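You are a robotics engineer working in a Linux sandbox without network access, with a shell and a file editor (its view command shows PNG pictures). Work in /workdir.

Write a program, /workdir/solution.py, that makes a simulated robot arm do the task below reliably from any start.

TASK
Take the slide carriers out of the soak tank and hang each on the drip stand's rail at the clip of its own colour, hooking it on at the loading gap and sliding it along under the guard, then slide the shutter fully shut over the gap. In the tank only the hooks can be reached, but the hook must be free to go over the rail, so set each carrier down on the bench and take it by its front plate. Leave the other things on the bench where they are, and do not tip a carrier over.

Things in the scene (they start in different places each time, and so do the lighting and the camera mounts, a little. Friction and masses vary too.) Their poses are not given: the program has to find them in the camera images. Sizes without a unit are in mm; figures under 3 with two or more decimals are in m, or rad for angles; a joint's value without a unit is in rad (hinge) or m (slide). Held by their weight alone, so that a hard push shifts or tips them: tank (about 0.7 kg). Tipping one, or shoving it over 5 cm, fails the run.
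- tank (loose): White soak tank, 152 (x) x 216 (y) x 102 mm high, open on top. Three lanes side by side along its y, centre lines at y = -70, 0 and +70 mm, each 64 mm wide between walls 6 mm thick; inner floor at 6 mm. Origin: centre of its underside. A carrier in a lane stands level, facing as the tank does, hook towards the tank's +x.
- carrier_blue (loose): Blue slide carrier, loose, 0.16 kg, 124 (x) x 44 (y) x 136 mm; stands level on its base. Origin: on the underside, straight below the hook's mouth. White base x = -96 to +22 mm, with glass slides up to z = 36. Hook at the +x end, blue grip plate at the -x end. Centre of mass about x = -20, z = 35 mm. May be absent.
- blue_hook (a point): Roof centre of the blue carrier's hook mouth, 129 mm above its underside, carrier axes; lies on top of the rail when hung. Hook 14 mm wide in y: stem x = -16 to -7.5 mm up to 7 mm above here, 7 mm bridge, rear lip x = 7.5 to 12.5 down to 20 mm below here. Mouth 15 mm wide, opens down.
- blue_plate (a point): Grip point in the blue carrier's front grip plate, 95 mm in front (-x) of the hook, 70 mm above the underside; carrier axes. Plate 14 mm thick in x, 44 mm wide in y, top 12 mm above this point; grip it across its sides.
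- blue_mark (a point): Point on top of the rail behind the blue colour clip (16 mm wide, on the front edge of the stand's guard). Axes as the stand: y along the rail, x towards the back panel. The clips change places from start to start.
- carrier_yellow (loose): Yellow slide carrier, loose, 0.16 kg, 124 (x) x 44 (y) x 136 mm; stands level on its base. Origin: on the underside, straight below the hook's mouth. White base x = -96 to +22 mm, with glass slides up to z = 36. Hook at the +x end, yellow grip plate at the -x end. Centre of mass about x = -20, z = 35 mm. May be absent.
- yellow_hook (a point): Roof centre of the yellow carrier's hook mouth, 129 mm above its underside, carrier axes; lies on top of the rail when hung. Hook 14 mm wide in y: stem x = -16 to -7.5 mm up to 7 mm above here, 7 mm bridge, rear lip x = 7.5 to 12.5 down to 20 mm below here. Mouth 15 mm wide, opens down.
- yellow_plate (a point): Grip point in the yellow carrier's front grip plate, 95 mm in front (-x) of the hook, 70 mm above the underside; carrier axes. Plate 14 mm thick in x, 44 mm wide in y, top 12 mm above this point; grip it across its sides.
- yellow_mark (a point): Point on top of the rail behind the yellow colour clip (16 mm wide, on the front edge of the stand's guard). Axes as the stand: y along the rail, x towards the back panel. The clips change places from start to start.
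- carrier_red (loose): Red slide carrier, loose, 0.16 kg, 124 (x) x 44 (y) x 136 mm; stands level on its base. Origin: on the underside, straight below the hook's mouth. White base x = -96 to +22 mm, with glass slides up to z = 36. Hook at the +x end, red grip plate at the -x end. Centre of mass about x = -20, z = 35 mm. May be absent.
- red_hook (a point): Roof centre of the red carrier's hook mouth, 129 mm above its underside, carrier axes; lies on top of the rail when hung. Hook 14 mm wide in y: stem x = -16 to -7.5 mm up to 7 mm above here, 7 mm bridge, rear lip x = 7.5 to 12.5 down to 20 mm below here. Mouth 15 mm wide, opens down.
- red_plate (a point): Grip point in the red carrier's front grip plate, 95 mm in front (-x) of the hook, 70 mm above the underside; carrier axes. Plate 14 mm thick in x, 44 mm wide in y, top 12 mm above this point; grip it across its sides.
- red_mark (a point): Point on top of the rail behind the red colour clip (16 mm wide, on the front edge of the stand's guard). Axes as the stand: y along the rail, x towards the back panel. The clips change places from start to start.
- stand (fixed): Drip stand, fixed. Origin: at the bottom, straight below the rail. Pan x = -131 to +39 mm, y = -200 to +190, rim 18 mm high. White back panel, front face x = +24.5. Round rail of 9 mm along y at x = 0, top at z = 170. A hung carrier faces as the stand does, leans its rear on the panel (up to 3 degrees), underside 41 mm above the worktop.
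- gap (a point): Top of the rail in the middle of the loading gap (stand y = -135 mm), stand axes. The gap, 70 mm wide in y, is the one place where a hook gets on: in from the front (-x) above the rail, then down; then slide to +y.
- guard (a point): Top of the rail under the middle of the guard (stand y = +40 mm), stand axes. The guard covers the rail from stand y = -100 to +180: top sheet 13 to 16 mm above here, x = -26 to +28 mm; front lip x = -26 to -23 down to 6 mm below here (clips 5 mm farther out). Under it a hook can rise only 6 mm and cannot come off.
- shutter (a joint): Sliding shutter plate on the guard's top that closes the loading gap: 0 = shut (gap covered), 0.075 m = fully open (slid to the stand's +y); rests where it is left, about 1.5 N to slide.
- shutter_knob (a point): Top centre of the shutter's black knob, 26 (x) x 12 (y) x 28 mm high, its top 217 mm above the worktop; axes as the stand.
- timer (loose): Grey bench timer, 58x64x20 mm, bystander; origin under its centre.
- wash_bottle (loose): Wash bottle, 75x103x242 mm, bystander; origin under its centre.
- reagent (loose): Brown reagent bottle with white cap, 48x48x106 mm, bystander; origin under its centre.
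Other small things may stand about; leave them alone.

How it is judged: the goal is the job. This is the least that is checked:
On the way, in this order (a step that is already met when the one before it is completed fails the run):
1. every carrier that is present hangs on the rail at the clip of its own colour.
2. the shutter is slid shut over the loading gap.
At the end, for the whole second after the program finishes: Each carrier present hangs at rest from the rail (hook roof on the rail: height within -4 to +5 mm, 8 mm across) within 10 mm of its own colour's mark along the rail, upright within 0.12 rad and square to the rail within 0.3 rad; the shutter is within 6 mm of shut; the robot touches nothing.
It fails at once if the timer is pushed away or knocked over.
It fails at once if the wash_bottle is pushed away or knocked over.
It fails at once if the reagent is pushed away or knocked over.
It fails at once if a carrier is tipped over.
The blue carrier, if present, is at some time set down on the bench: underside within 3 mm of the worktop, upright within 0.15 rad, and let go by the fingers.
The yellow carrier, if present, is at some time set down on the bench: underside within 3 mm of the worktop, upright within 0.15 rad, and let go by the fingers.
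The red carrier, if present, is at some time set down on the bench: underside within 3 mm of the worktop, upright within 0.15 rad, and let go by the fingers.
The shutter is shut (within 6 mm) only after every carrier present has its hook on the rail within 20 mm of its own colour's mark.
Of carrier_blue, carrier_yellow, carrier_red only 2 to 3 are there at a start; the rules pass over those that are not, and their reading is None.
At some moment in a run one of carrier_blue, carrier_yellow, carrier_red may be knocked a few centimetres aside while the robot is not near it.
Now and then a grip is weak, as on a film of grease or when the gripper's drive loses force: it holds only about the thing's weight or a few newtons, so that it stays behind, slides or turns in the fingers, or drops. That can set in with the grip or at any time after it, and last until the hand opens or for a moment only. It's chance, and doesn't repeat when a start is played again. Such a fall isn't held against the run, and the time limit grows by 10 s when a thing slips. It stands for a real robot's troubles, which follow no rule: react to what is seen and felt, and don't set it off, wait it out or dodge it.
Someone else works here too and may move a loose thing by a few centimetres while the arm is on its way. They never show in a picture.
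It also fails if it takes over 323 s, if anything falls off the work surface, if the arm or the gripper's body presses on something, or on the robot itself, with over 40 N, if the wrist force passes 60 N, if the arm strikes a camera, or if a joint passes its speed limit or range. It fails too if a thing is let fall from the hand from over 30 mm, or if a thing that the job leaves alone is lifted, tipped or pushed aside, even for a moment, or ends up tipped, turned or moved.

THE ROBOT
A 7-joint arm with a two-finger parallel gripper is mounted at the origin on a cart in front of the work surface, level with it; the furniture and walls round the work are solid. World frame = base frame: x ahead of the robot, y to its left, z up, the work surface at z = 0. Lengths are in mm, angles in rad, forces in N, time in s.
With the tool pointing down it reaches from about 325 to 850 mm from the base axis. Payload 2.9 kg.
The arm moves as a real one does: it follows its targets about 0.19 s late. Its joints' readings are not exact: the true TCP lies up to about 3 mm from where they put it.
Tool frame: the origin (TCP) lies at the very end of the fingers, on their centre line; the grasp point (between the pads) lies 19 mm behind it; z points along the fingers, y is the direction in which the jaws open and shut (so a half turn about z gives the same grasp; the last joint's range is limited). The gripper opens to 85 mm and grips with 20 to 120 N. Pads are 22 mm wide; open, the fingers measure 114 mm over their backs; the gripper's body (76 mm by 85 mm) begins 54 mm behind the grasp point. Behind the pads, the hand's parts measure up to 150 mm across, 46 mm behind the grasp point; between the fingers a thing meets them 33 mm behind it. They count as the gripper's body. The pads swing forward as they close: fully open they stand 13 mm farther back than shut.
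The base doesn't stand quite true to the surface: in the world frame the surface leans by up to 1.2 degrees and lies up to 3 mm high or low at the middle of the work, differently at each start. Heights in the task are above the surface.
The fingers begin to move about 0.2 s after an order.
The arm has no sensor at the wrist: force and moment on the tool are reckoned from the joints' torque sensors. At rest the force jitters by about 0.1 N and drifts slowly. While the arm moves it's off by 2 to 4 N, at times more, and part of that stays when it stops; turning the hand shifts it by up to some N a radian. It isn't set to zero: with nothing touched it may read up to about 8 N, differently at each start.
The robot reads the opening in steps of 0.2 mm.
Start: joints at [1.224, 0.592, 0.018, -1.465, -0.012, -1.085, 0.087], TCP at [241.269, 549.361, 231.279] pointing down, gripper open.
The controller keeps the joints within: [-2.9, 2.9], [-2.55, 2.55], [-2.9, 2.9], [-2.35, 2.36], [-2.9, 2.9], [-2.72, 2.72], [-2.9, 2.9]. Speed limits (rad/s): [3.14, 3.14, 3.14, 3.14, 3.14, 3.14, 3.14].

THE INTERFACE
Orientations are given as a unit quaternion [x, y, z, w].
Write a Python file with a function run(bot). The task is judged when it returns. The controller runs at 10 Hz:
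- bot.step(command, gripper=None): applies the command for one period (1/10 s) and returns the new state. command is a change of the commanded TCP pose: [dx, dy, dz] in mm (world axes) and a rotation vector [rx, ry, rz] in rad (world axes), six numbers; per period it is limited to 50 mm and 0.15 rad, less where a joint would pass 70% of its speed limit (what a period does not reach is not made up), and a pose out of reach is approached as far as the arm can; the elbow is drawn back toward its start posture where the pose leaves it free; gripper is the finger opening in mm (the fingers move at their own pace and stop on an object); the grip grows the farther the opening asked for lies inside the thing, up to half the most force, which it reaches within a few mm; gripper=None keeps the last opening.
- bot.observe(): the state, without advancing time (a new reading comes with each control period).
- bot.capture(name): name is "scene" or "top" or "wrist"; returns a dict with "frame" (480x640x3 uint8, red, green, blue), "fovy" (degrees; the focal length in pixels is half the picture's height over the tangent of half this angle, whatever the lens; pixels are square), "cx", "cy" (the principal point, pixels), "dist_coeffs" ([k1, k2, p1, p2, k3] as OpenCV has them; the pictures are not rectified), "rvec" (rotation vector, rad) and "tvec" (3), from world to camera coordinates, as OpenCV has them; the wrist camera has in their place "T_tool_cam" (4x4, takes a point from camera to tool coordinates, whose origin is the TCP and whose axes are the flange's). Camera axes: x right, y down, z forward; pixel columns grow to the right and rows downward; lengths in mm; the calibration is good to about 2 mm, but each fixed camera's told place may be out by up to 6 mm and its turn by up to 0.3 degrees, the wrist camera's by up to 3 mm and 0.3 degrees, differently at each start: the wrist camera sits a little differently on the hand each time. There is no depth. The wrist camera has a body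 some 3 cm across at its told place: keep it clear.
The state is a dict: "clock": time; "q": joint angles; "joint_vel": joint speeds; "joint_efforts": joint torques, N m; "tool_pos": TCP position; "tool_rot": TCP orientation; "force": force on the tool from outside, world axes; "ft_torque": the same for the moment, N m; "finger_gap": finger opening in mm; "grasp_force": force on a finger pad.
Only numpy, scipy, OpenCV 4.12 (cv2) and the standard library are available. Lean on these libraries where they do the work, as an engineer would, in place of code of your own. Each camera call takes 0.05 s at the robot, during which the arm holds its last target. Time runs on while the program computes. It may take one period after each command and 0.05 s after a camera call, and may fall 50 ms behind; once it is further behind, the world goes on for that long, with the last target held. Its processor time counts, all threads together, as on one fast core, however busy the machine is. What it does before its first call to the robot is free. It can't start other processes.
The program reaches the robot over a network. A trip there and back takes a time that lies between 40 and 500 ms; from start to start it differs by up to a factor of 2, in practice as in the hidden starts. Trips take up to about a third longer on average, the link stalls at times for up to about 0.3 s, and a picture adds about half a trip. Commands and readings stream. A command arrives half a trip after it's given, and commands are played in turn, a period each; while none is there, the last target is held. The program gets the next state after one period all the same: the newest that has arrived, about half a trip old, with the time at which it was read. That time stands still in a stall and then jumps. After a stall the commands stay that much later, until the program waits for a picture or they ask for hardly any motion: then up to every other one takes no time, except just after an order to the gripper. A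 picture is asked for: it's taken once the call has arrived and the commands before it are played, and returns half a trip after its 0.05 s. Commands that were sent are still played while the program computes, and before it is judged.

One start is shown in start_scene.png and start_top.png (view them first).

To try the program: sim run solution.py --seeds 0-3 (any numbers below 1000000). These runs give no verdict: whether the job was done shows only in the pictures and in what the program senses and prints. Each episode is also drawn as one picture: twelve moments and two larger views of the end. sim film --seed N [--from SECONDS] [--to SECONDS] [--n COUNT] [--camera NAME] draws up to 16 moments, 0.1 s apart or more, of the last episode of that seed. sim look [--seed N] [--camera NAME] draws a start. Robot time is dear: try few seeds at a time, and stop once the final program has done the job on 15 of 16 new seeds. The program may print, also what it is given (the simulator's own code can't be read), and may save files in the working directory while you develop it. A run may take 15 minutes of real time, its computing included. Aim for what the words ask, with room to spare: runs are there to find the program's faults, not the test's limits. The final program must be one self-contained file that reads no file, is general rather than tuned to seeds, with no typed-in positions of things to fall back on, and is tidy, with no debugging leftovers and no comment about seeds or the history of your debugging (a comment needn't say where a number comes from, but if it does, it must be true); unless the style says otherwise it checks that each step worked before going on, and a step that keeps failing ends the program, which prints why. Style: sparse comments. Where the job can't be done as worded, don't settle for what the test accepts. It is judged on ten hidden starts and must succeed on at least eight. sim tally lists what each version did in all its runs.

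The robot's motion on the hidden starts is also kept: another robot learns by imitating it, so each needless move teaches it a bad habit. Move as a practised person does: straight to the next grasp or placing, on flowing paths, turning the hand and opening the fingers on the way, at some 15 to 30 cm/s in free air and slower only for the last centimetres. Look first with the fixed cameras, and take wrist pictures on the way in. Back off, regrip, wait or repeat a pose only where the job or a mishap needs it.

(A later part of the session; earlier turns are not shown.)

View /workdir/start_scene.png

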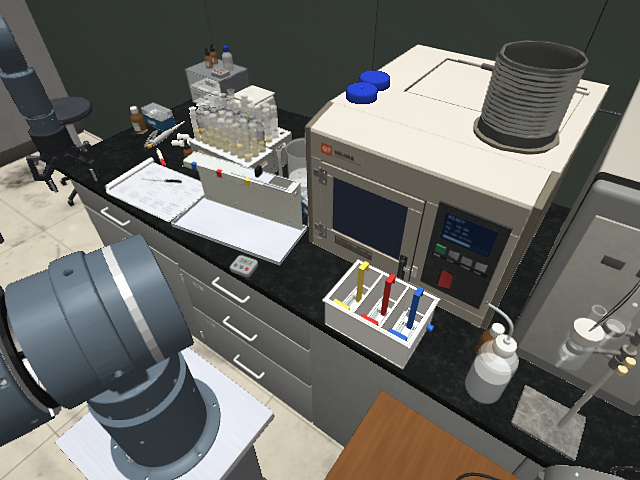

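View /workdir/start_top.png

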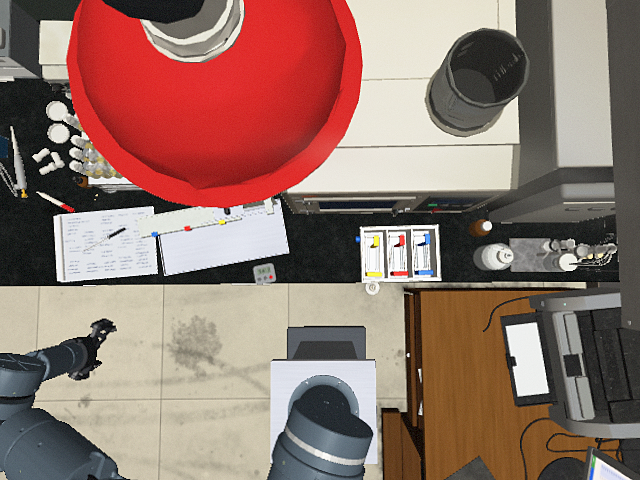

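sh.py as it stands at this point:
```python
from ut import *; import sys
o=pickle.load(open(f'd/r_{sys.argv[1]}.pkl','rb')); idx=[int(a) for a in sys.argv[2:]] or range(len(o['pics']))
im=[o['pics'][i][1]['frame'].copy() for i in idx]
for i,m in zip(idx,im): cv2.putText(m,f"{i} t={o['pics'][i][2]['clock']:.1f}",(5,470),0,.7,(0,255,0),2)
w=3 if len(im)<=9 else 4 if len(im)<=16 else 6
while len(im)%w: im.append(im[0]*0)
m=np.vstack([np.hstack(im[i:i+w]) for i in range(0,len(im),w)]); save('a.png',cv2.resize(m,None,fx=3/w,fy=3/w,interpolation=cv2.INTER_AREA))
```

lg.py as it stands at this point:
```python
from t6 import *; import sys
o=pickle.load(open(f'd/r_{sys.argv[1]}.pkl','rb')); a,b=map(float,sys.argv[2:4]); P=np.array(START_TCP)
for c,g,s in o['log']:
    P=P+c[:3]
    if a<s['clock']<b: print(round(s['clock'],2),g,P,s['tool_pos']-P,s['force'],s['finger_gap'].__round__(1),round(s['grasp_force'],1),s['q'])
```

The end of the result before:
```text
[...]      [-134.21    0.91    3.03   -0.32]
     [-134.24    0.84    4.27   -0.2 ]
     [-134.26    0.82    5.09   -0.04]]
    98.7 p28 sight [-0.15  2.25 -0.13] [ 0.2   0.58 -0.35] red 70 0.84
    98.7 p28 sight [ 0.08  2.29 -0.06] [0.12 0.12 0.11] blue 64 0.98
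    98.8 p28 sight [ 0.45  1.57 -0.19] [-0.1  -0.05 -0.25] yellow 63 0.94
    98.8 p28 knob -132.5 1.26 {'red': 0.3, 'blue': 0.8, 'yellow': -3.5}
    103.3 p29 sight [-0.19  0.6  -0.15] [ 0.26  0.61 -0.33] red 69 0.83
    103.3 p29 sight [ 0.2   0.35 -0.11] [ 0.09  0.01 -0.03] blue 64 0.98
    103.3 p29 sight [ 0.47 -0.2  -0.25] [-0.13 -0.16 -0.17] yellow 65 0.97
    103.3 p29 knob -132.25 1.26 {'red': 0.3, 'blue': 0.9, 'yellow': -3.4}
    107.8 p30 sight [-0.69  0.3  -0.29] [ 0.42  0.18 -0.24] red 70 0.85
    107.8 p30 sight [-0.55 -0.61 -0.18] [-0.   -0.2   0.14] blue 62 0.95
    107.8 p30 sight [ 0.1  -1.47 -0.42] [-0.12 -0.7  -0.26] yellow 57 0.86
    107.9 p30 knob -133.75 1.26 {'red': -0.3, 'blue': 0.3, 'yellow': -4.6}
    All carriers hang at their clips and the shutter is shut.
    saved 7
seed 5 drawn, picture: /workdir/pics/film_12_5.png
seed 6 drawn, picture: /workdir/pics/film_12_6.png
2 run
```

```bash
cd /workdir; python3 sh.py 6 24 25 8; cp a.png b.png; python3 lg.py 6 85.6 88;  python3 lg.py 7 91.5 108 | awk 'NR%2==0' | cut -c1-100; python3 sh.py 7 5 21 27 28 29 30
```

View /workdir/b.png

View /workdir/a.png

View /workdir/pics/film_12_5.png

```text
85.75 None [435.88 380.99 142.19] [0.09 0.63 3.25] [ 2.21 -5.68  0.75] 54.9 0.0 [ 1.1   0.66 -0.3  -1.82  0.09 -0.43  0.53]
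85.9 None [436.19 381.23 136.82] [0.07 0.53 8.68] [ 1.84 -5.91  0.57] 54.9 0.0 [ 1.1   0.66 -0.3  -1.82  0.08 -0.43  0.53]
85.99 None [437.21 381.72 129.14] [ 0.42  1.28 16.45] [ 1.4  -5.55  0.56] 54.9 0.0 [ 1.1   0.66 -0.3  -1.82  0.08 -0.43  0.53]
86.09 None [438.91 382.39 121.64] [ 1.18  2.74 22.02] [ 1.88 -4.57  1.79] 54.9 0.0 [ 1.1   0.67 -0.3  -1.82  0.08 -0.41  0.54]
86.11 None [440.73 383.06 115.35] [-0.47  2.03 27.56] [ 1.91 -4.39  1.74] 54.9 0.0 [ 1.1   0.67 -0.3  -1.82  0.08 -0.41  0.54]
86.29 None [442.15 383.57 110.67] [-2.53 -1.78 18.02] [ 2.66 -4.48  1.57] 54.9 0.0 [ 1.1   0.69 -0.3  -1.84  0.08 -0.37  0.54]
86.4 None [442.83 383.82 108.39] [-3.92 -1.39 13.9 ] [ 2.17 -5.08  1.43] 54.9 0.0 [ 1.1   0.7  -0.3  -1.84  0.08 -0.35  0.54]
86.48 None [442.98 383.87 107.92] [-3.48  0.22 11.64] [ 1.67 -5.1   1.55] 54.9 0.0 [ 1.1   0.71 -0.29 -1.85  0.08 -0.35  0.54]
86.59 44.6 [442.98 383.87 107.92] [-3.97  0.02  7.21] [-22.07  -7.15  35.34] 55.1 19.8 [ 1.1   0.71 -0.29 -1.85  0.09 -0.34  0.54]
91.7 None [466.28 310.08 253.  ] [-9.    5.47  1.3 ] [1.65 0.07 2.69] 62.0 0.0 [ 1.13  0.49 -0.42 -1
91.88 None [489.15 300.18 251.57] [-29.56  13.22   1.59] [0.63 1.63 2.89] 62.0 0.0 [ 1.12  0.49 -0.4
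92.1 None [525.5  284.43 249.3 ] [-49.04  21.18   4.51] [-0.8   1.97  1.91] 62.0 0.0 [ 1.06  0.49 -0
92.29 30 [558.71 270.08 247.11] [-52.86  23.88   9.99] [-0.94  2.64  3.7 ] 62.0 0.0 [ 0.97  0.49 -0.
92.48 30 [580.47 261.83 240.1 ] [-39.93  16.05  15.  ] [-0.85  2.77  2.61] 54.9 0.0 [ 0.86  0.51 -0.
92.67 30 [591.06 260.24 225.08] [-23.09   5.46  26.76] [-0.09  2.59  2.51] 30.1 0.0 [ 0.78  0.54 -0.
92.87 30 [595.61 260.8  212.22] [-13.44  -2.03  26.91] [1.75 1.99 3.93] 30.0 0.0 [ 0.73  0.56 -0.25 
93.09 30 [599.24 255.72 203.9 ] [-7.99  4.06 15.21] [0.88 1.18 3.73] 30.0 0.0 [ 0.71  0.6  -0.23 -1.
93.2 30 [601.92 238.81 203.  ] [-7.45 21.77 10.24] [-0.24  1.66  3.79] 30.0 0.0 [ 0.71  0.61 -0.23 -
93.5 30 [604.88 217.9  202.86] [-1.44 35.02  3.58] [1.13 4.52 4.8 ] 30.0 0.7 [ 0.68  0.62 -0.22 -1.6
93.67 30 [607.75 197.68 202.73] [-5.9  47.36 -1.45] [1.09 5.6  5.23] 30.0 0.8 [ 0.66  0.62 -0.21 -1.
93.89 30 [609.4  186.04 202.66] [-6.38 36.63 -3.94] [0.74 4.63 1.07] 30.0 0.8 [ 0.62  0.61 -0.2  -1.
94.1 30 [609.86 182.76 202.64] [-2.8  19.22 -0.02] [-0.3   4.57  1.35] 30.0 0.8 [ 0.58  0.59 -0.19 -
94.3 None [609.91 182.45 202.64] [-0.78  5.95  0.24] [-0.53  3.64  1.57] 30.0 0.7 [ 0.55  0.58 -0.18
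94.5 None [609.91 182.45 202.64] [-0.07  1.35  0.17] [-1.07  4.09  3.18] 30.0 0.6 [ 0.53  0.58 -0.18
94.7 None [609.91 182.45 202.64] [0.09 0.55 0.1 ] [-0.52  4.24  3.59] 30.0 0.6 [ 0.53  0.58 -0.17 -1
94.89 None [609.91 182.45 202.64] [0.09 0.43 0.07] [0.   4.22 3.57] 30.0 0.6 [ 0.53  0.57 -0.17 -1.7
95.09 None [609.95 182.15 202.64] [0.02 0.66 0.02] [0.58 4.33 3.27] 30.0 0.6 [ 0.53  0.57 -0.17 -1.7
95.29 None [610.04 181.56 202.63] [-0.17  1.23 -0.07] [0.98 4.38 3.13] 30.0 0.6 [ 0.53  0.57 -0.17 -
95.49 None [610.12 180.96 202.63] [-0.31  1.38 -0.13] [1.28 4.3  2.85] 30.0 0.6 [ 0.53  0.57 -0.17 -
95.69 None [610.2  180.37 202.62] [-0.39  1.89 -0.13] [0.95 6.15 2.88] 30.0 1.5 [ 0.53  0.57 -0.17 -
95.89 None [610.29 179.77 202.62] [-0.46  2.42 -0.13] [0.57 8.64 3.2 ] 30.0 2.8 [ 0.53  0.57 -0.17 -
96.09 None [610.12 180.96 202.63] [-0.28  1.2  -0.14] [ 0.36 10.12  3.37] 30.0 3.6 [ 0.52  0.57 -0.1
96.29 None [609.91 182.45 202.64] [-0.07 -0.3  -0.15] [ 0.29 11.    3.16] 30.0 4.0 [ 0.52  0.57 -0.1
96.5 None [606.63 182.52 211.93] [ 3.24 -0.39 -9.42] [-0.41 11.6   3.07] 30.0 4.3 [ 0.52  0.57 -0.17
96.7 None [598.58 183.31 232.91] [ 11.06  -1.27 -29.95] [ 1.86 11.27 -6.13] 30.0 4.1 [ 0.52  0.57 -0
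96.89 None [584.56 191.88 248.07] [ 23.02  -9.92 -33.11] [ 1.44  1.39 -0.06] 30.0 0.0 [ 0.53  0.55 -
97.09 None [563.77 211.28 250.67] [ 32.6  -27.41 -13.82] [2.78 0.1  0.09] 30.0 0.0 [ 0.55  0.51 -0.1
97.29 None [532.46 241.54 251.51] [ 49.73 -43.64  -1.03] [3.49 0.04 1.82] 30.0 0.0 [ 0.61  0.48 -0.2
97.5 None [497.78 275.06 252.45] [ 57.49 -55.12  -1.2 ] [2.79 0.22 2.27] 30.0 0.0 [ 0.7   0.47 -0.24
97.7 None [472.63 299.36 253.13] [ 48.32 -49.23  -1.37] [2.85 0.84 2.05] 30.0 0.0 [ 0.82  0.46 -0.27
97.89 None [460.06 311.51 253.47] [ 30.04 -31.9   -0.77] [2.87 0.56 2.94] 30.0 0.0 [ 0.94  0.45 -0.3
98.05 None [457.69 313.8  253.54] [ 14.27 -15.71  -0.09] [2.93 0.44 3.25] 30.0 0.0 [ 1.01  0.45 -0.3
98.29 None [457.69 313.8  253.54] [ 1.25 -2.68  0.6 ] [2.6  0.79 3.63] 30.0 0.0 [ 1.06  0.45 -0.34 -
98.85 None [460.16 311.55 253.38] [-2.19  1.06  0.82] [2.29 0.83 3.29] 30.0 0.0 [ 1.07  0.45 -0.34 -
99.07 None [473.29 299.57 252.58] [-14.66  13.79   1.91] [1.85 0.85 3.41] 30.0 0.0 [ 1.07  0.45 -0.3
99.28 None [499.54 275.62 250.97] [-34.73  30.2    2.32] [0.1  2.65 3.35] 30.0 0.0 [ 1.04  0.45 -0.3
99.47 30 [535.41 242.91 248.77] [-53.39  41.73   0.81] [0.49 2.17 2.19] 30.0 0.0 [ 0.97  0.45 -0.31 
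99.67 30 [566.58 214.47 246.87] [-53.14  43.02   3.84] [-0.85  3.17  3.13] 30.0 0.0 [ 0.85  0.45 -0.
99.88 30 [587.05 196.91 242.67] [-38.82  30.18   6.24] [0.25 2.98 2.26] 30.0 0.0 [ 0.72  0.46 -0.23 
100.06 30 [599.41 190.81 228.2 ] [-25.52  15.    19.05] [-0.81  1.77  2.68] 30.0 0.0 [ 0.63  0.48 -0
100.28 30 [604.56 191.21 214.36] [-14.15   0.18  22.5 ] [1.   2.32 4.43] 30.0 0.0 [ 0.57  0.51 -0.18
100.47 30 [608.42 188.99 204.27] [-8.37  1.68 16.33] [1.37 2.23 3.7 ] 30.0 0.0 [ 0.55  0.54 -0.17 -1
100.65 30 [609.83 183.   202.64] [-4.89  7.9   7.16] [0.84 2.   4.13] 30.0 0.0 [ 0.54  0.56 -0.16 -1
100.65 None [609.91 182.45 202.64] [-4.97  8.45  7.16] [0.84 2.   4.13] 30.0 0.0 [ 0.54  0.56 -0.16 
101.08 None [608.81 182.47 205.74] [ 2.96  1.58 -1.34] [0.38 3.13 2.44] 30.0 0.0 [ 0.52  0.57 -0.16 
101.27 None [603.17 182.61 221.69] [  8.78   1.22 -17.31] [0.28 2.83 2.34] 30.0 0.0 [ 0.52  0.57 -0.
101.47 None [592.43 186.11 242.42] [ 19.29  -2.22 -38.07] [0.9  2.84 2.14] 30.0 0.0 [ 0.52  0.57 -0.
101.67 None [575.22 200.3  250.14] [ 27.31 -17.43 -30.87] [2.03 2.12 0.08] 30.0 0.0 [ 0.53  0.54 -0.
101.88 None [549.4  225.18 251.06] [ 42.65 -35.79  -6.54] [2.15 0.59 1.38] 30.0 0.0 [ 0.56  0.49 -0.
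102.07 None [514.56 258.84 252.  ] [ 58.74 -55.18  -2.1 ] [ 3.56 -0.28  1.69] 30.0 0.0 [ 0.62  0.47 
102.28 None [483.64 288.73 252.83] [ 59.56 -59.81  -2.43] [3.52 0.77 1.75] 30.0 0.0 [ 0.73  0.46 -0.
102.47 None [464.77 306.96 253.34] [ 43.54 -46.5   -2.18] [2.27 0.68 2.4 ] 30.0 0.0 [ 0.86  0.45 -0.
102.66 None [458.08 313.42 253.52] [ 23.45 -26.7   -1.39] [1.47 1.09 1.66] 30.0 0.0 [ 0.96  0.45 -0.
102.88 None [457.69 313.8  253.54] [ 4.88 -7.28 -0.42] [1.23 0.71 1.53] 30.0 0.0 [ 1.04  0.45 -0.32 
103.05 None [457.69 313.8  253.54] [ 0.08 -2.19  0.36] [2.02 0.69 1.54] 30.0 0.0 [ 1.06  0.45 -0.33 
103.55 None [465.14 307.01 253.08] [-7.37  6.23  1.21] [1.64 0.84 1.72] 30.0 0.0 [ 1.06  0.45 -0.33 
103.75 None [485.   288.93 251.86] [-24.39  22.67   2.82] [0.51 3.06 2.08] 30.0 0.0 [ 1.06  0.45 -0.
103.87 None [517.47 259.37 249.87] [-49.77  42.99   4.05] [0.27 2.76 3.03] 30.0 0.0 [ 1.03  0.45 -0.
104.14 30 [552.94 227.07 247.7 ] [-60.4   47.     3.01] [-0.59  2.3   2.53] 30.0 0.0 [ 0.92  0.45 -0
104.35 30 [578.2  204.24 245.69] [-59.18  47.47   4.64] [0.06 2.67 2.73] 30.0 0.0 [ 0.82  0.45 -0.26
104.55 30 [594.78 192.48 235.81] [-41.88  29.97  12.64] [0.39 2.68 2.17] 30.0 0.0 [ 0.7   0.47 -0.22
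104.75 30 [602.4  191.12 220.54] [-23.65   9.8   25.5 ] [-0.07  2.95  3.32] 30.0 0.0 [ 0.61  0.48 -0
104.95 30 [606.79 191.23 208.01] [-15.19  -1.02  26.01] [-0.05  1.94  4.03] 30.0 0.0 [ 0.56  0.51 -0
105.15 30 [609.46 185.33 202.76] [-8.56  5.46 15.58] [0.49 1.97 3.91] 30.0 0.0 [ 0.55  0.54 -0.16 -1
105.34 30 [609.91 182.45 202.64] [-3.89  8.11  4.94] [0.29 2.54 3.32] 30.0 0.0 [ 0.54  0.56 -0.16 -1
105.54 None [609.91 182.45 202.64] [0.51 3.27 1.7 ] [-0.31  3.25  2.04] 30.0 0.0 [ 0.52  0.57 -0.16 
105.75 None [606.63 182.52 211.93] [ 5.23  1.04 -7.54] [-0.19  3.33  2.22] 30.0 0.0 [ 0.52  0.57 -0.
105.87 None [598.58 183.31 232.91] [ 13.22   0.34 -28.61] [-0.24  3.24  2.2 ] 30.0 0.0 [ 0.52  0.57 
106.15 None [584.56 191.88 248.07] [ 23.2   -9.16 -38.89] [ 1.11  1.77 -0.36] 30.0 0.0 [ 0.52  0.56 
106.34 None [563.77 211.28 250.67] [ 35.13 -26.61 -18.12] [1.33 1.79 1.29] 30.0 0.0 [ 0.54  0.51 -0.
106.54 None [532.46 241.54 251.51] [ 51.87 -47.2   -3.42] [1.98 0.86 1.64] 30.0 0.0 [ 0.59  0.48 -0.
106.75 None [497.78 275.06 252.45] [ 62.42 -60.56  -2.25] [2.91 0.18 2.79] 30.0 0.0 [ 0.67  0.47 -0.
106.93 None [472.63 299.36 253.13] [ 57.43 -59.01  -2.57] [ 3.43 -1.15  2.39] 30.0 0.0 [ 0.77  0.45 
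107.15 None [460.06 311.51 253.47] [ 33.7  -37.09  -1.87] [2.02 1.03 2.43] 30.0 0.0 [ 0.91  0.45 -0.
107.34 None [457.69 313.8  253.54] [ 13.22 -16.22  -1.  ] [2.21 1.03 1.8 ] 30.0 0.0 [ 1.    0.44 -0.
107.55 None [457.69 313.8  253.54] [ 1.5  -3.63  0.1 ] [1.63 0.27 1.53] 30.0 0.0 [ 1.05  0.44 -0.33
```

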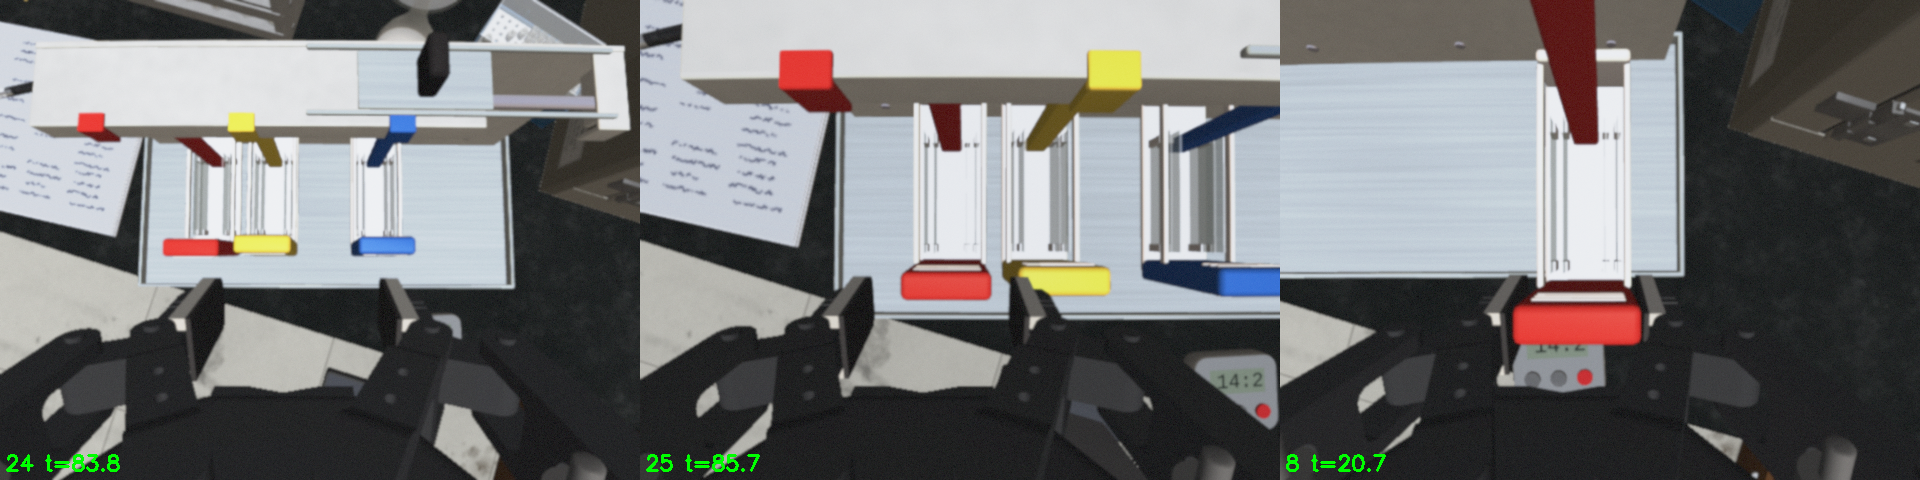

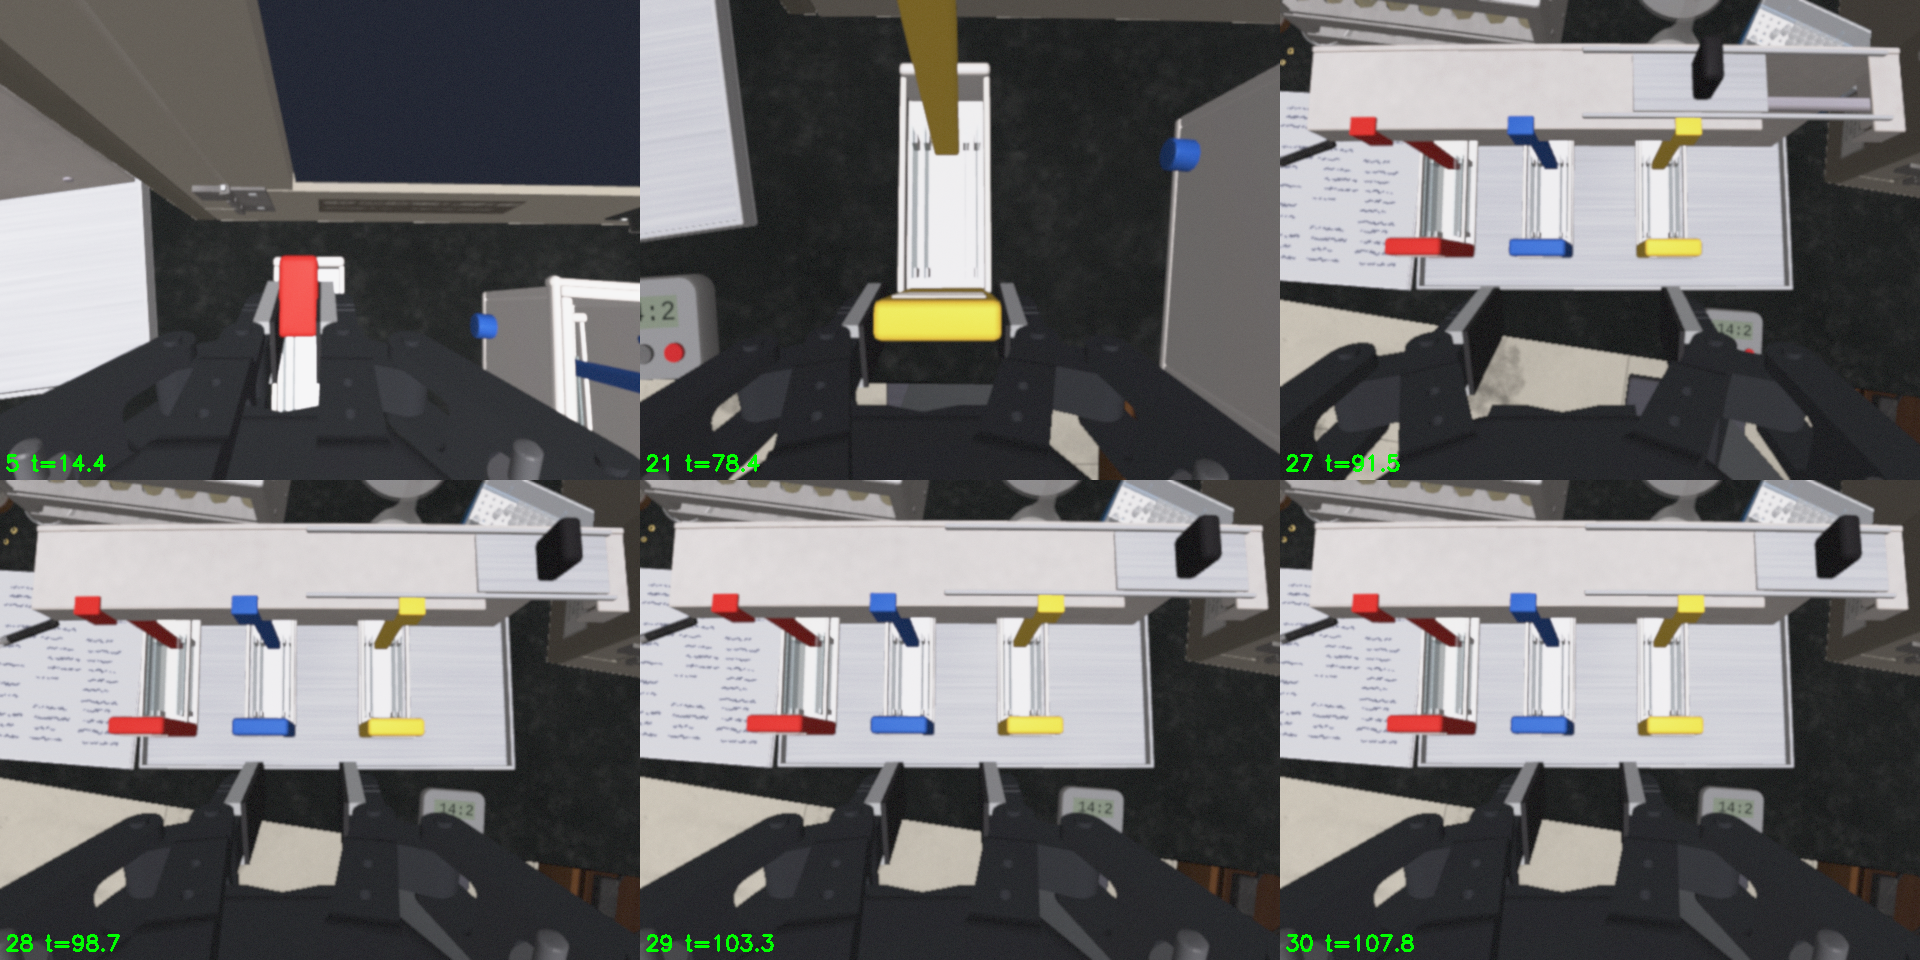

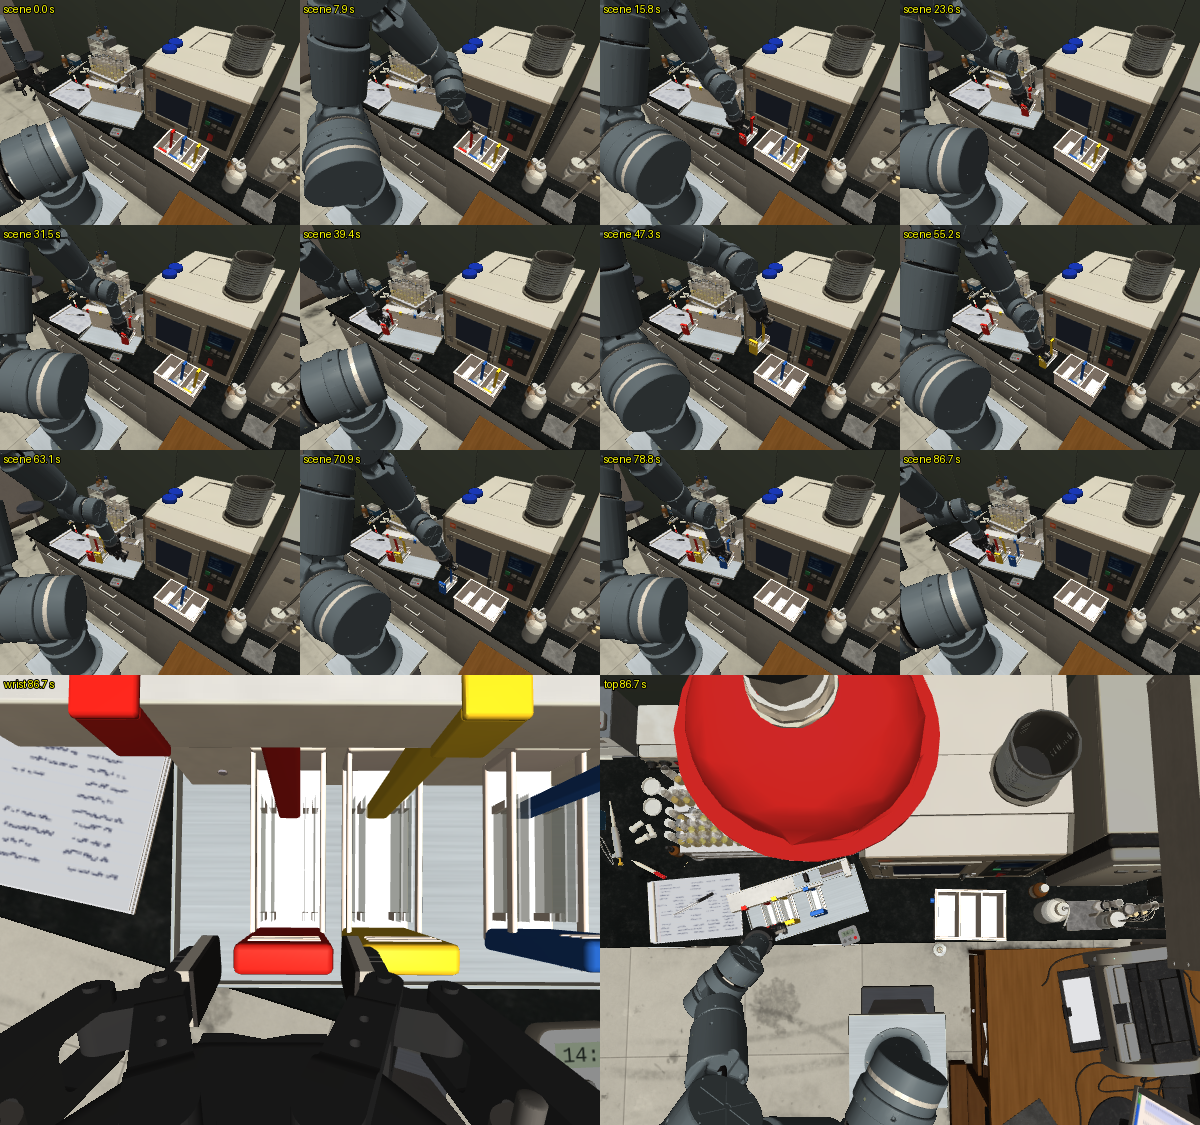

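```bash
cd /workdir; python3 lg.py 6 59.6 62.4 | cut -c1-100; python3 lg.py 7 9.5 12.6 | cut -c1-100; python3 lg.py 7 77 80 | cut -c1-100; sim film --seed 5 --from 57.5 --to 63 --n 12 --camera top
```

```text
59.67 None [483.44 249.5   96.93] [ 11.84 -40.44  -1.64] [ 1.2  -5.97 -1.23] 43.0 61.4 [ 0.66  0.65 
59.77 None [479.25 263.87  97.18] [ 13.84 -43.22  -1.48] [ 1.11 -5.68 -1.7 ] 43.0 61.4 [ 0.69  0.66 
59.87 None [475.05 278.24  97.43] [ 13.97 -44.14  -1.51] [ 1.37 -4.92 -1.33] 43.0 61.4 [ 0.73  0.67 
59.97 None [470.85 292.61  97.68] [ 13.91 -44.33  -1.66] [ 1.79 -4.81 -0.72] 43.0 61.4 [ 0.77  0.67 
60.07 None [466.83 306.36  97.92] [ 13.57 -43.62  -1.8 ] [ 2.05 -5.23 -1.62] 43.0 61.4 [ 0.81  0.68 
60.17 None [463.49 317.8   98.12] [ 12.04 -39.32  -1.93] [ 2.37 -5.5  -1.53] 43.0 61.4 [ 0.85  0.69 
60.28 None [461.16 325.77  98.26] [  9.44 -31.63  -2.06] [ 1.35 -6.17 -0.2 ] 43.0 61.4 [ 0.89  0.71 
60.36 None [459.75 330.61  98.34] [  7.51 -26.13  -2.22] [ 0.81 -6.24 -1.02] 43.0 61.4 [ 0.91  0.71 
60.48 None [459.08 332.89  98.38] [  3.87 -15.62  -2.1 ] [ 0.77 -5.79 -1.89] 43.0 61.4 [ 0.95  0.72 
60.58 None [458.92 333.43  98.39] [ 2.12 -8.62 -1.37] [ 0.65 -5.63 -2.21] 43.0 61.4 [ 0.96  0.73 -0.
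60.67 None [458.92 333.43  98.39] [ 0.98 -3.89 -0.76] [ 1.03 -6.   -2.85] 43.0 61.4 [ 0.98  0.73 -0.
60.71 None [458.92 333.43  98.39] [ 0.7  -2.92 -0.63] [ 0.98 -6.05 -3.06] 43.0 61.5 [ 0.98  0.73 -0.
60.86 62 [458.92 333.43  98.39] [ 0.58 -1.35 -0.02] [ 0.99 -5.99 -2.96] 43.0 61.5 [ 0.98  0.73 -0.29
60.98 62 [458.92 333.43  98.39] [ 0.97 -1.83  0.1 ] [ 0.55 -5.73 -2.95] 43.0 61.4 [ 0.98  0.73 -0.29
61.08 62 [458.92 333.43  98.39] [ 1.34 -2.01  0.28] [ 0.11 -5.46 -2.9 ] 43.0 61.4 [ 0.98  0.73 -0.29
61.17 62 [458.92 333.43  98.39] [ 1.77 -2.26  0.47] [ 0.43 -5.37 -2.64] 43.0 61.5 [ 0.98  0.73 -0.29
61.26 None [458.11 333.15 101.53] [ 2.32 -0.81 -2.88] [ 0.81 -5.96 -0.64] 53.8 0.1 [ 0.98  0.73 -0.2
61.38 None [456.51 332.57 107.76] [  2.69   2.02 -10.  ] [ 1.25 -5.71 -0.57] 62.0 0.0 [ 0.98  0.73 -
61.48 None [453.83 331.62 118.15] [  4.93   4.02 -20.72] [ 1.15 -5.98 -0.49] 62.0 0.1 [ 0.98  0.73 -
61.58 None [450.27 330.22 132.03] [  8.49   5.68 -34.22] [ 1.56 -5.54 -1.51] 62.0 0.0 [ 0.98  0.73 -
61.67 None [446.41 327.5  147.32] [ 11.79   7.45 -45.57] [ 1.58 -4.57 -2.06] 62.0 0.1 [ 0.98  0.72 -
61.77 None [443.08 321.33 161.38] [ 12.52  12.19 -53.33] [ 1.13 -4.37 -2.96] 62.0 0.0 [ 0.98  0.7  -
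61.88 None [441.01 310.48 171.73] [ 12.14  21.44 -50.66] [ 1.49 -4.73 -2.23] 62.0 0.0 [ 0.99  0.68 -
61.97 None [440.49 296.13 176.96] [ 10.06  33.53 -42.17] [ 1.81 -4.28 -2.55] 62.0 0.0 [ 1.    0.65 -
62.08 34 [441.17 279.64 178.11] [  5.51  46.38 -27.03] [ 1.17 -4.14 -2.46] 62.0 0.0 [ 1.02  0.62 -0.
62.17 34 [442.48 260.38 177.51] [  1.3   58.38 -13.65] [ 1.19 -2.76 -2.15] 62.0 0.0 [ 1.02  0.59 -0.
62.27 34 [444.09 237.85 176.52] [-2.41 69.78 -3.9 ] [ 2.16 -2.42 -1.18] 62.0 0.0 [ 1.02  0.57 -0.34 
62.38 34 [445.83 213.43 175.44] [-8.41 81.3   0.58] [ 1.13 -1.12 -0.03] 62.0 0.0 [ 1.02  0.55 -0.35 
9.57 None [ 490.11 -248.33  121.66] [-10.95  -0.55  17.03] [ 0.93 -0.69  4.43] 34.0 0.0 [-0.61  0.46
9.67 None [ 492.21 -248.46  117.01] [-8.2   0.82 16.02] [ 1.13 -0.62  4.18] 34.0 0.0 [-0.61  0.47  0
9.75 None [ 493.24 -248.53  114.73] [-5.68  2.33 13.43] [ 0.82 -0.9   3.94] 34.0 0.0 [-0.61  0.48  0
9.86 None [ 493.45 -248.54  114.25] [-2.83  2.64  7.81] [0.9 0.2 3.9] 34.0 0.0 [-0.61  0.5   0.12 -2
9.96 0 [ 493.45 -248.54  114.25] [-1.44  1.72  3.32] [0.57 0.68 3.71] 34.0 0.0 [-0.61  0.51  0.12 -2
10.07 0 [ 493.45 -248.54  114.25] [-0.74  0.89  0.86] [0.66 1.66 3.96] 34.0 0.0 [-0.61  0.51  0.12 -
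10.17 0 [ 493.21 -248.53  114.8 ] [-0.01  0.24 -0.08] [0.46 1.65 4.06] 34.0 0.0 [-0.62  0.51  0.13 -
10.26 0 [ 493.21 -248.53  114.8 ] [ 0.26 -0.08  0.02] [0.58 1.63 3.77] 30.5 0.0 [-0.62  0.51  0.13 -
10.36 0 [ 493.21 -248.53  114.8 ] [ 0.35 -0.09  0.03] [0.33 2.04 4.24] 15.7 0.2 [-0.62  0.51  0.13 -
10.46 0 [ 493.21 -248.53  114.8 ] [ 0.21 -0.08 -0.08] [0.2  1.02 2.34] 12.9 59.7 [-0.62  0.51  0.13 
10.48 None [ 493.26 -248.54  118.04] [ 0.18 -0.   -3.32] [0.4  1.55 2.38] 12.9 59.7 [-0.62  0.51  0.
10.67 None [ 493.37 -248.57  124.49] [ 0.16  0.1  -9.74] [0.32 1.24 2.4 ] 12.9 59.7 [-0.62  0.51  0.
10.76 None [ 493.55 -248.62  135.25] [ -0.03   0.16 -20.49] [0.1  1.18 2.44] 12.9 59.7 [-0.62  0.51 
10.86 None [ 493.79 -248.69  150.2 ] [  0.7   -0.32 -34.95] [0.09 1.61 2.11] 12.9 59.7 [-0.62  0.51 
10.96 None [ 494.09 -248.78  168.31] [ -0.21  -2.54 -51.86] [0.77 0.26 0.89] 12.9 59.7 [-0.61  0.51 
11.07 None [ 494.42 -248.87  187.71] [ -3.27  -0.29 -65.53] [ 0.26  0.26 -0.92] 12.9 59.7 [-0.6   0.
11.17 None [ 494.74 -248.96  207.27] [ -2.24  -0.35 -71.08] [ 0.92  0.32 -0.53] 12.9 59.7 [-0.58  0.
11.26 None [ 495.06 -249.05  226.67] [ -0.99  -0.39 -74.68] [1.84 0.2  0.15] 13.8 11.8 [-0.56  0.46 
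11.37 None [ 495.37 -249.08  244.89] [ -0.62  -0.2  -73.41] [ 1.02 -0.25 -0.23] 12.7 62.3 [-0.53  0.
11.46 None [ 495.79 -248.13  260.85] [ -0.58  -1.1  -71.94] [1.14 0.54 0.33] 12.7 62.3 [-0.51  0.4  
11.56 None [ 496.67 -243.91  274.37] [ -1.01  -5.27 -66.  ] [ 1.24  0.43 -0.37] 12.7 62.3 [-0.49  0.
11.66 None [ 498.23 -234.84  284.29] [ -2.19 -14.31 -56.78] [ 1.47 -0.46 -0.11] 12.7 62.3 [-0.47  0.
11.77 None [ 500.28 -221.95  289.3 ] [ -3.89 -26.78 -42.54] [1.8  0.33 0.57] 12.7 62.3 [-0.45  0.32 
11.86 None [ 502.66 -206.49  290.66] [ -5.87 -40.41 -29.62] [ 1.04 -0.68  0.23] 12.7 62.3 [-0.44  0.
11.95 None [ 505.52 -187.81  290.81] [ -7.94 -54.54 -17.8 ] [ 0.65 -1.13  0.06] 12.7 62.3 [-0.42  0.
12.06 None [ 508.92 -165.52  290.85] [ -9.69 -67.13  -7.57] [-0.05 -1.2   0.96] 12.7 62.3 [-0.39  0.
12.17 None [ 512.66 -141.04  290.89] [ -8.26 -79.05   0.63] [-0.06 -1.98  0.68] 12.7 62.4 [-0.35  0.
12.22 None [ 516.48 -116.05  290.94] [ -9.38 -95.18   3.6 ] [ 1.09 -2.69  2.32] 12.7 62.4 [-0.33  0.
12.22 None [520.16 -91.92 290.98] [ -13.06 -119.31    3.56] [ 1.09 -2.69  2.32] 12.7 62.4 [-0.33  0.
12.46 None [523.49 -70.15 290.73] [-12.09 -92.45   3.55] [ 0.87 -1.88  2.6 ] 12.7 62.5 [-0.2   0.22 
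12.57 None [526.44 -50.84 288.75] [-11.13 -85.81   5.74] [ 1.53 -1.52  2.32] 12.7 62.5 [-0.12  0.22 
77.05 30 [445.95  -5.32  55.41] [-1.5  -0.32 -0.29] [1.04 0.36 2.97] 62.0 0.0 [ 0.16  0.62 -0.08 -2.
77.17 30 [445.95  -5.32  55.41] [-1.17 -0.2  -0.4 ] [0.95 0.26 2.81] 53.8 0.0 [ 0.16  0.62 -0.08 -2.
77.26 30 [445.95  -5.32  55.41] [-0.99 -0.29  0.02] [ 1.65 -0.18  2.37] 43.0 61.5 [ 0.16  0.61 -0.08
77.36 None [445.86  -5.36  57.58] [-0.92 -0.11 -2.36] [-1.59  3.71 23.65] 43.0 64.0 [ 0.16  0.62 -0.
77.46 None [445.69  -5.45  61.73] [-0.79 -0.03 -6.6 ] [1.47 0.83 8.65] 43.0 62.7 [ 0.16  0.62 -0.08 
77.57 None [445.48  -5.56  67.12] [ -0.92   0.23 -12.19] [1.31 0.37 1.79] 43.6 23.4 [ 0.16  0.62 -0.
77.64 None [445.32  -5.64  71.26] [ -0.19   0.38 -16.22] [0.25 0.42 1.19] 43.6 21.9 [ 0.16  0.62 -0.
77.77 None [445.24  -5.68  73.07] [ -0.47  -1.08 -15.88] [ 1.82  1.15 -0.34] 43.6 21.7 [ 0.16  0.61 
77.87 None [445.23  -5.69  73.43] [ -1.01  -1.35 -10.43] [ 1.98  0.76 -0.66] 43.6 21.2 [ 0.17  0.6  
77.97 None [445.23  -5.69  73.43] [-0.07 -0.57 -4.49] [ 1.59  0.65 -0.86] 42.8 66.1 [ 0.18  0.59 -0.
78.05 None [445.23  -5.69  73.43] [ 0.42  0.02 -1.55] [ 2.2   0.52 -0.58] 42.8 66.1 [ 0.18  0.58 -0.
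78.16 None [445.23  -5.69  73.43] [ 0.23  0.31 -0.41] [ 2.47  0.42 -0.73] 42.8 66.1 [ 0.19  0.58 -0.
78.5 None [445.12  -5.63  71.32] [-0.01  0.02  1.92] [ 2.65  0.41 -0.82] 42.8 66.1 [ 0.19  0.58 -0.1
78.61 None [444.98  -5.56  68.5 ] [ 0.13 -0.07  4.76] [ 2.65  0.46 -0.79] 42.8 66.1 [ 0.19  0.58 -0.
78.71 None [444.82  -5.48  65.34] [ 0.28 -0.15  7.91] [ 2.55  0.52 -0.75] 42.8 66.1 [ 0.19  0.58 -0.
78.8 None [444.65  -5.4   62.17] [ 0.45 -0.23 11.08] [ 2.58  0.44 -0.71] 42.8 66.1 [ 0.19  0.58 -0.1
78.9 None [444.51  -5.32  59.36] [ 2.12  0.7  13.68] [0.94 0.02 0.47] 42.8 66.1 [ 0.19  0.58 -0.11 -
79.0 None [444.42  -5.28  57.68] [ 6.02  1.49 12.65] [ 1.79 -0.24  2.15] 42.8 66.1 [ 0.18  0.59 -0.1
79.1 None [444.4   -5.27  57.24] [4.63 1.31 8.02] [2.53 0.06 1.93] 42.8 66.1 [ 0.17  0.6  -0.09 -2.2
79.21 62 [444.4   -5.27  57.24] [2.89 0.3  4.12] [ 0.12  1.57 12.18] 42.8 67.6 [ 0.17  0.6  -0.09 -2
79.31 62 [444.4   -5.27  57.24] [ 2.25 -0.1   2.16] [-1.78  1.35 15.19] 42.8 68.1 [ 0.17  0.61 -0.09
79.41 62 [444.4   -5.27  57.24] [ 2.46 -0.28  1.61] [-0.36  0.65 11.49] 42.8 67.7 [ 0.16  0.61 -0.08
79.5 62 [444.4   -5.27  57.24] [ 1.8  -0.01  0.94] [ 1.39 -0.31  3.51] 51.1 0.0 [ 0.16  0.61 -0.08 -
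79.61 None [443.79  -5.29  59.96] [ 1.54  0.11 -2.23] [ 1.8  -0.27  3.45] 62.0 0.0 [ 0.16  0.61 -0.0
79.7 None [442.57  -5.32  65.36] [ 2.17  0.12 -7.89] [ 1.83 -0.4   3.49] 62.0 0.0 [ 0.16  0.61 -0.08
79.8 None [440.6   -5.37  74.14] [  3.94   0.2  -16.72] [ 1.9  -0.18  3.43] 62.0 0.0 [ 0.16  0.61 -0
79.89 None [438.27  -5.42  84.5 ] [  6.26   0.24 -27.08] [1.88 0.05 3.32] 62.0 0.0 [ 0.16  0.61 -0.0
79.98 None [436.29  -5.47  93.28] [  6.79  -1.11 -33.4 ] [2.5  0.27 1.42] 62.0 0.0 [ 0.17  0.61 -0.0
picture: /workdir/pics/part_0_5.png
```

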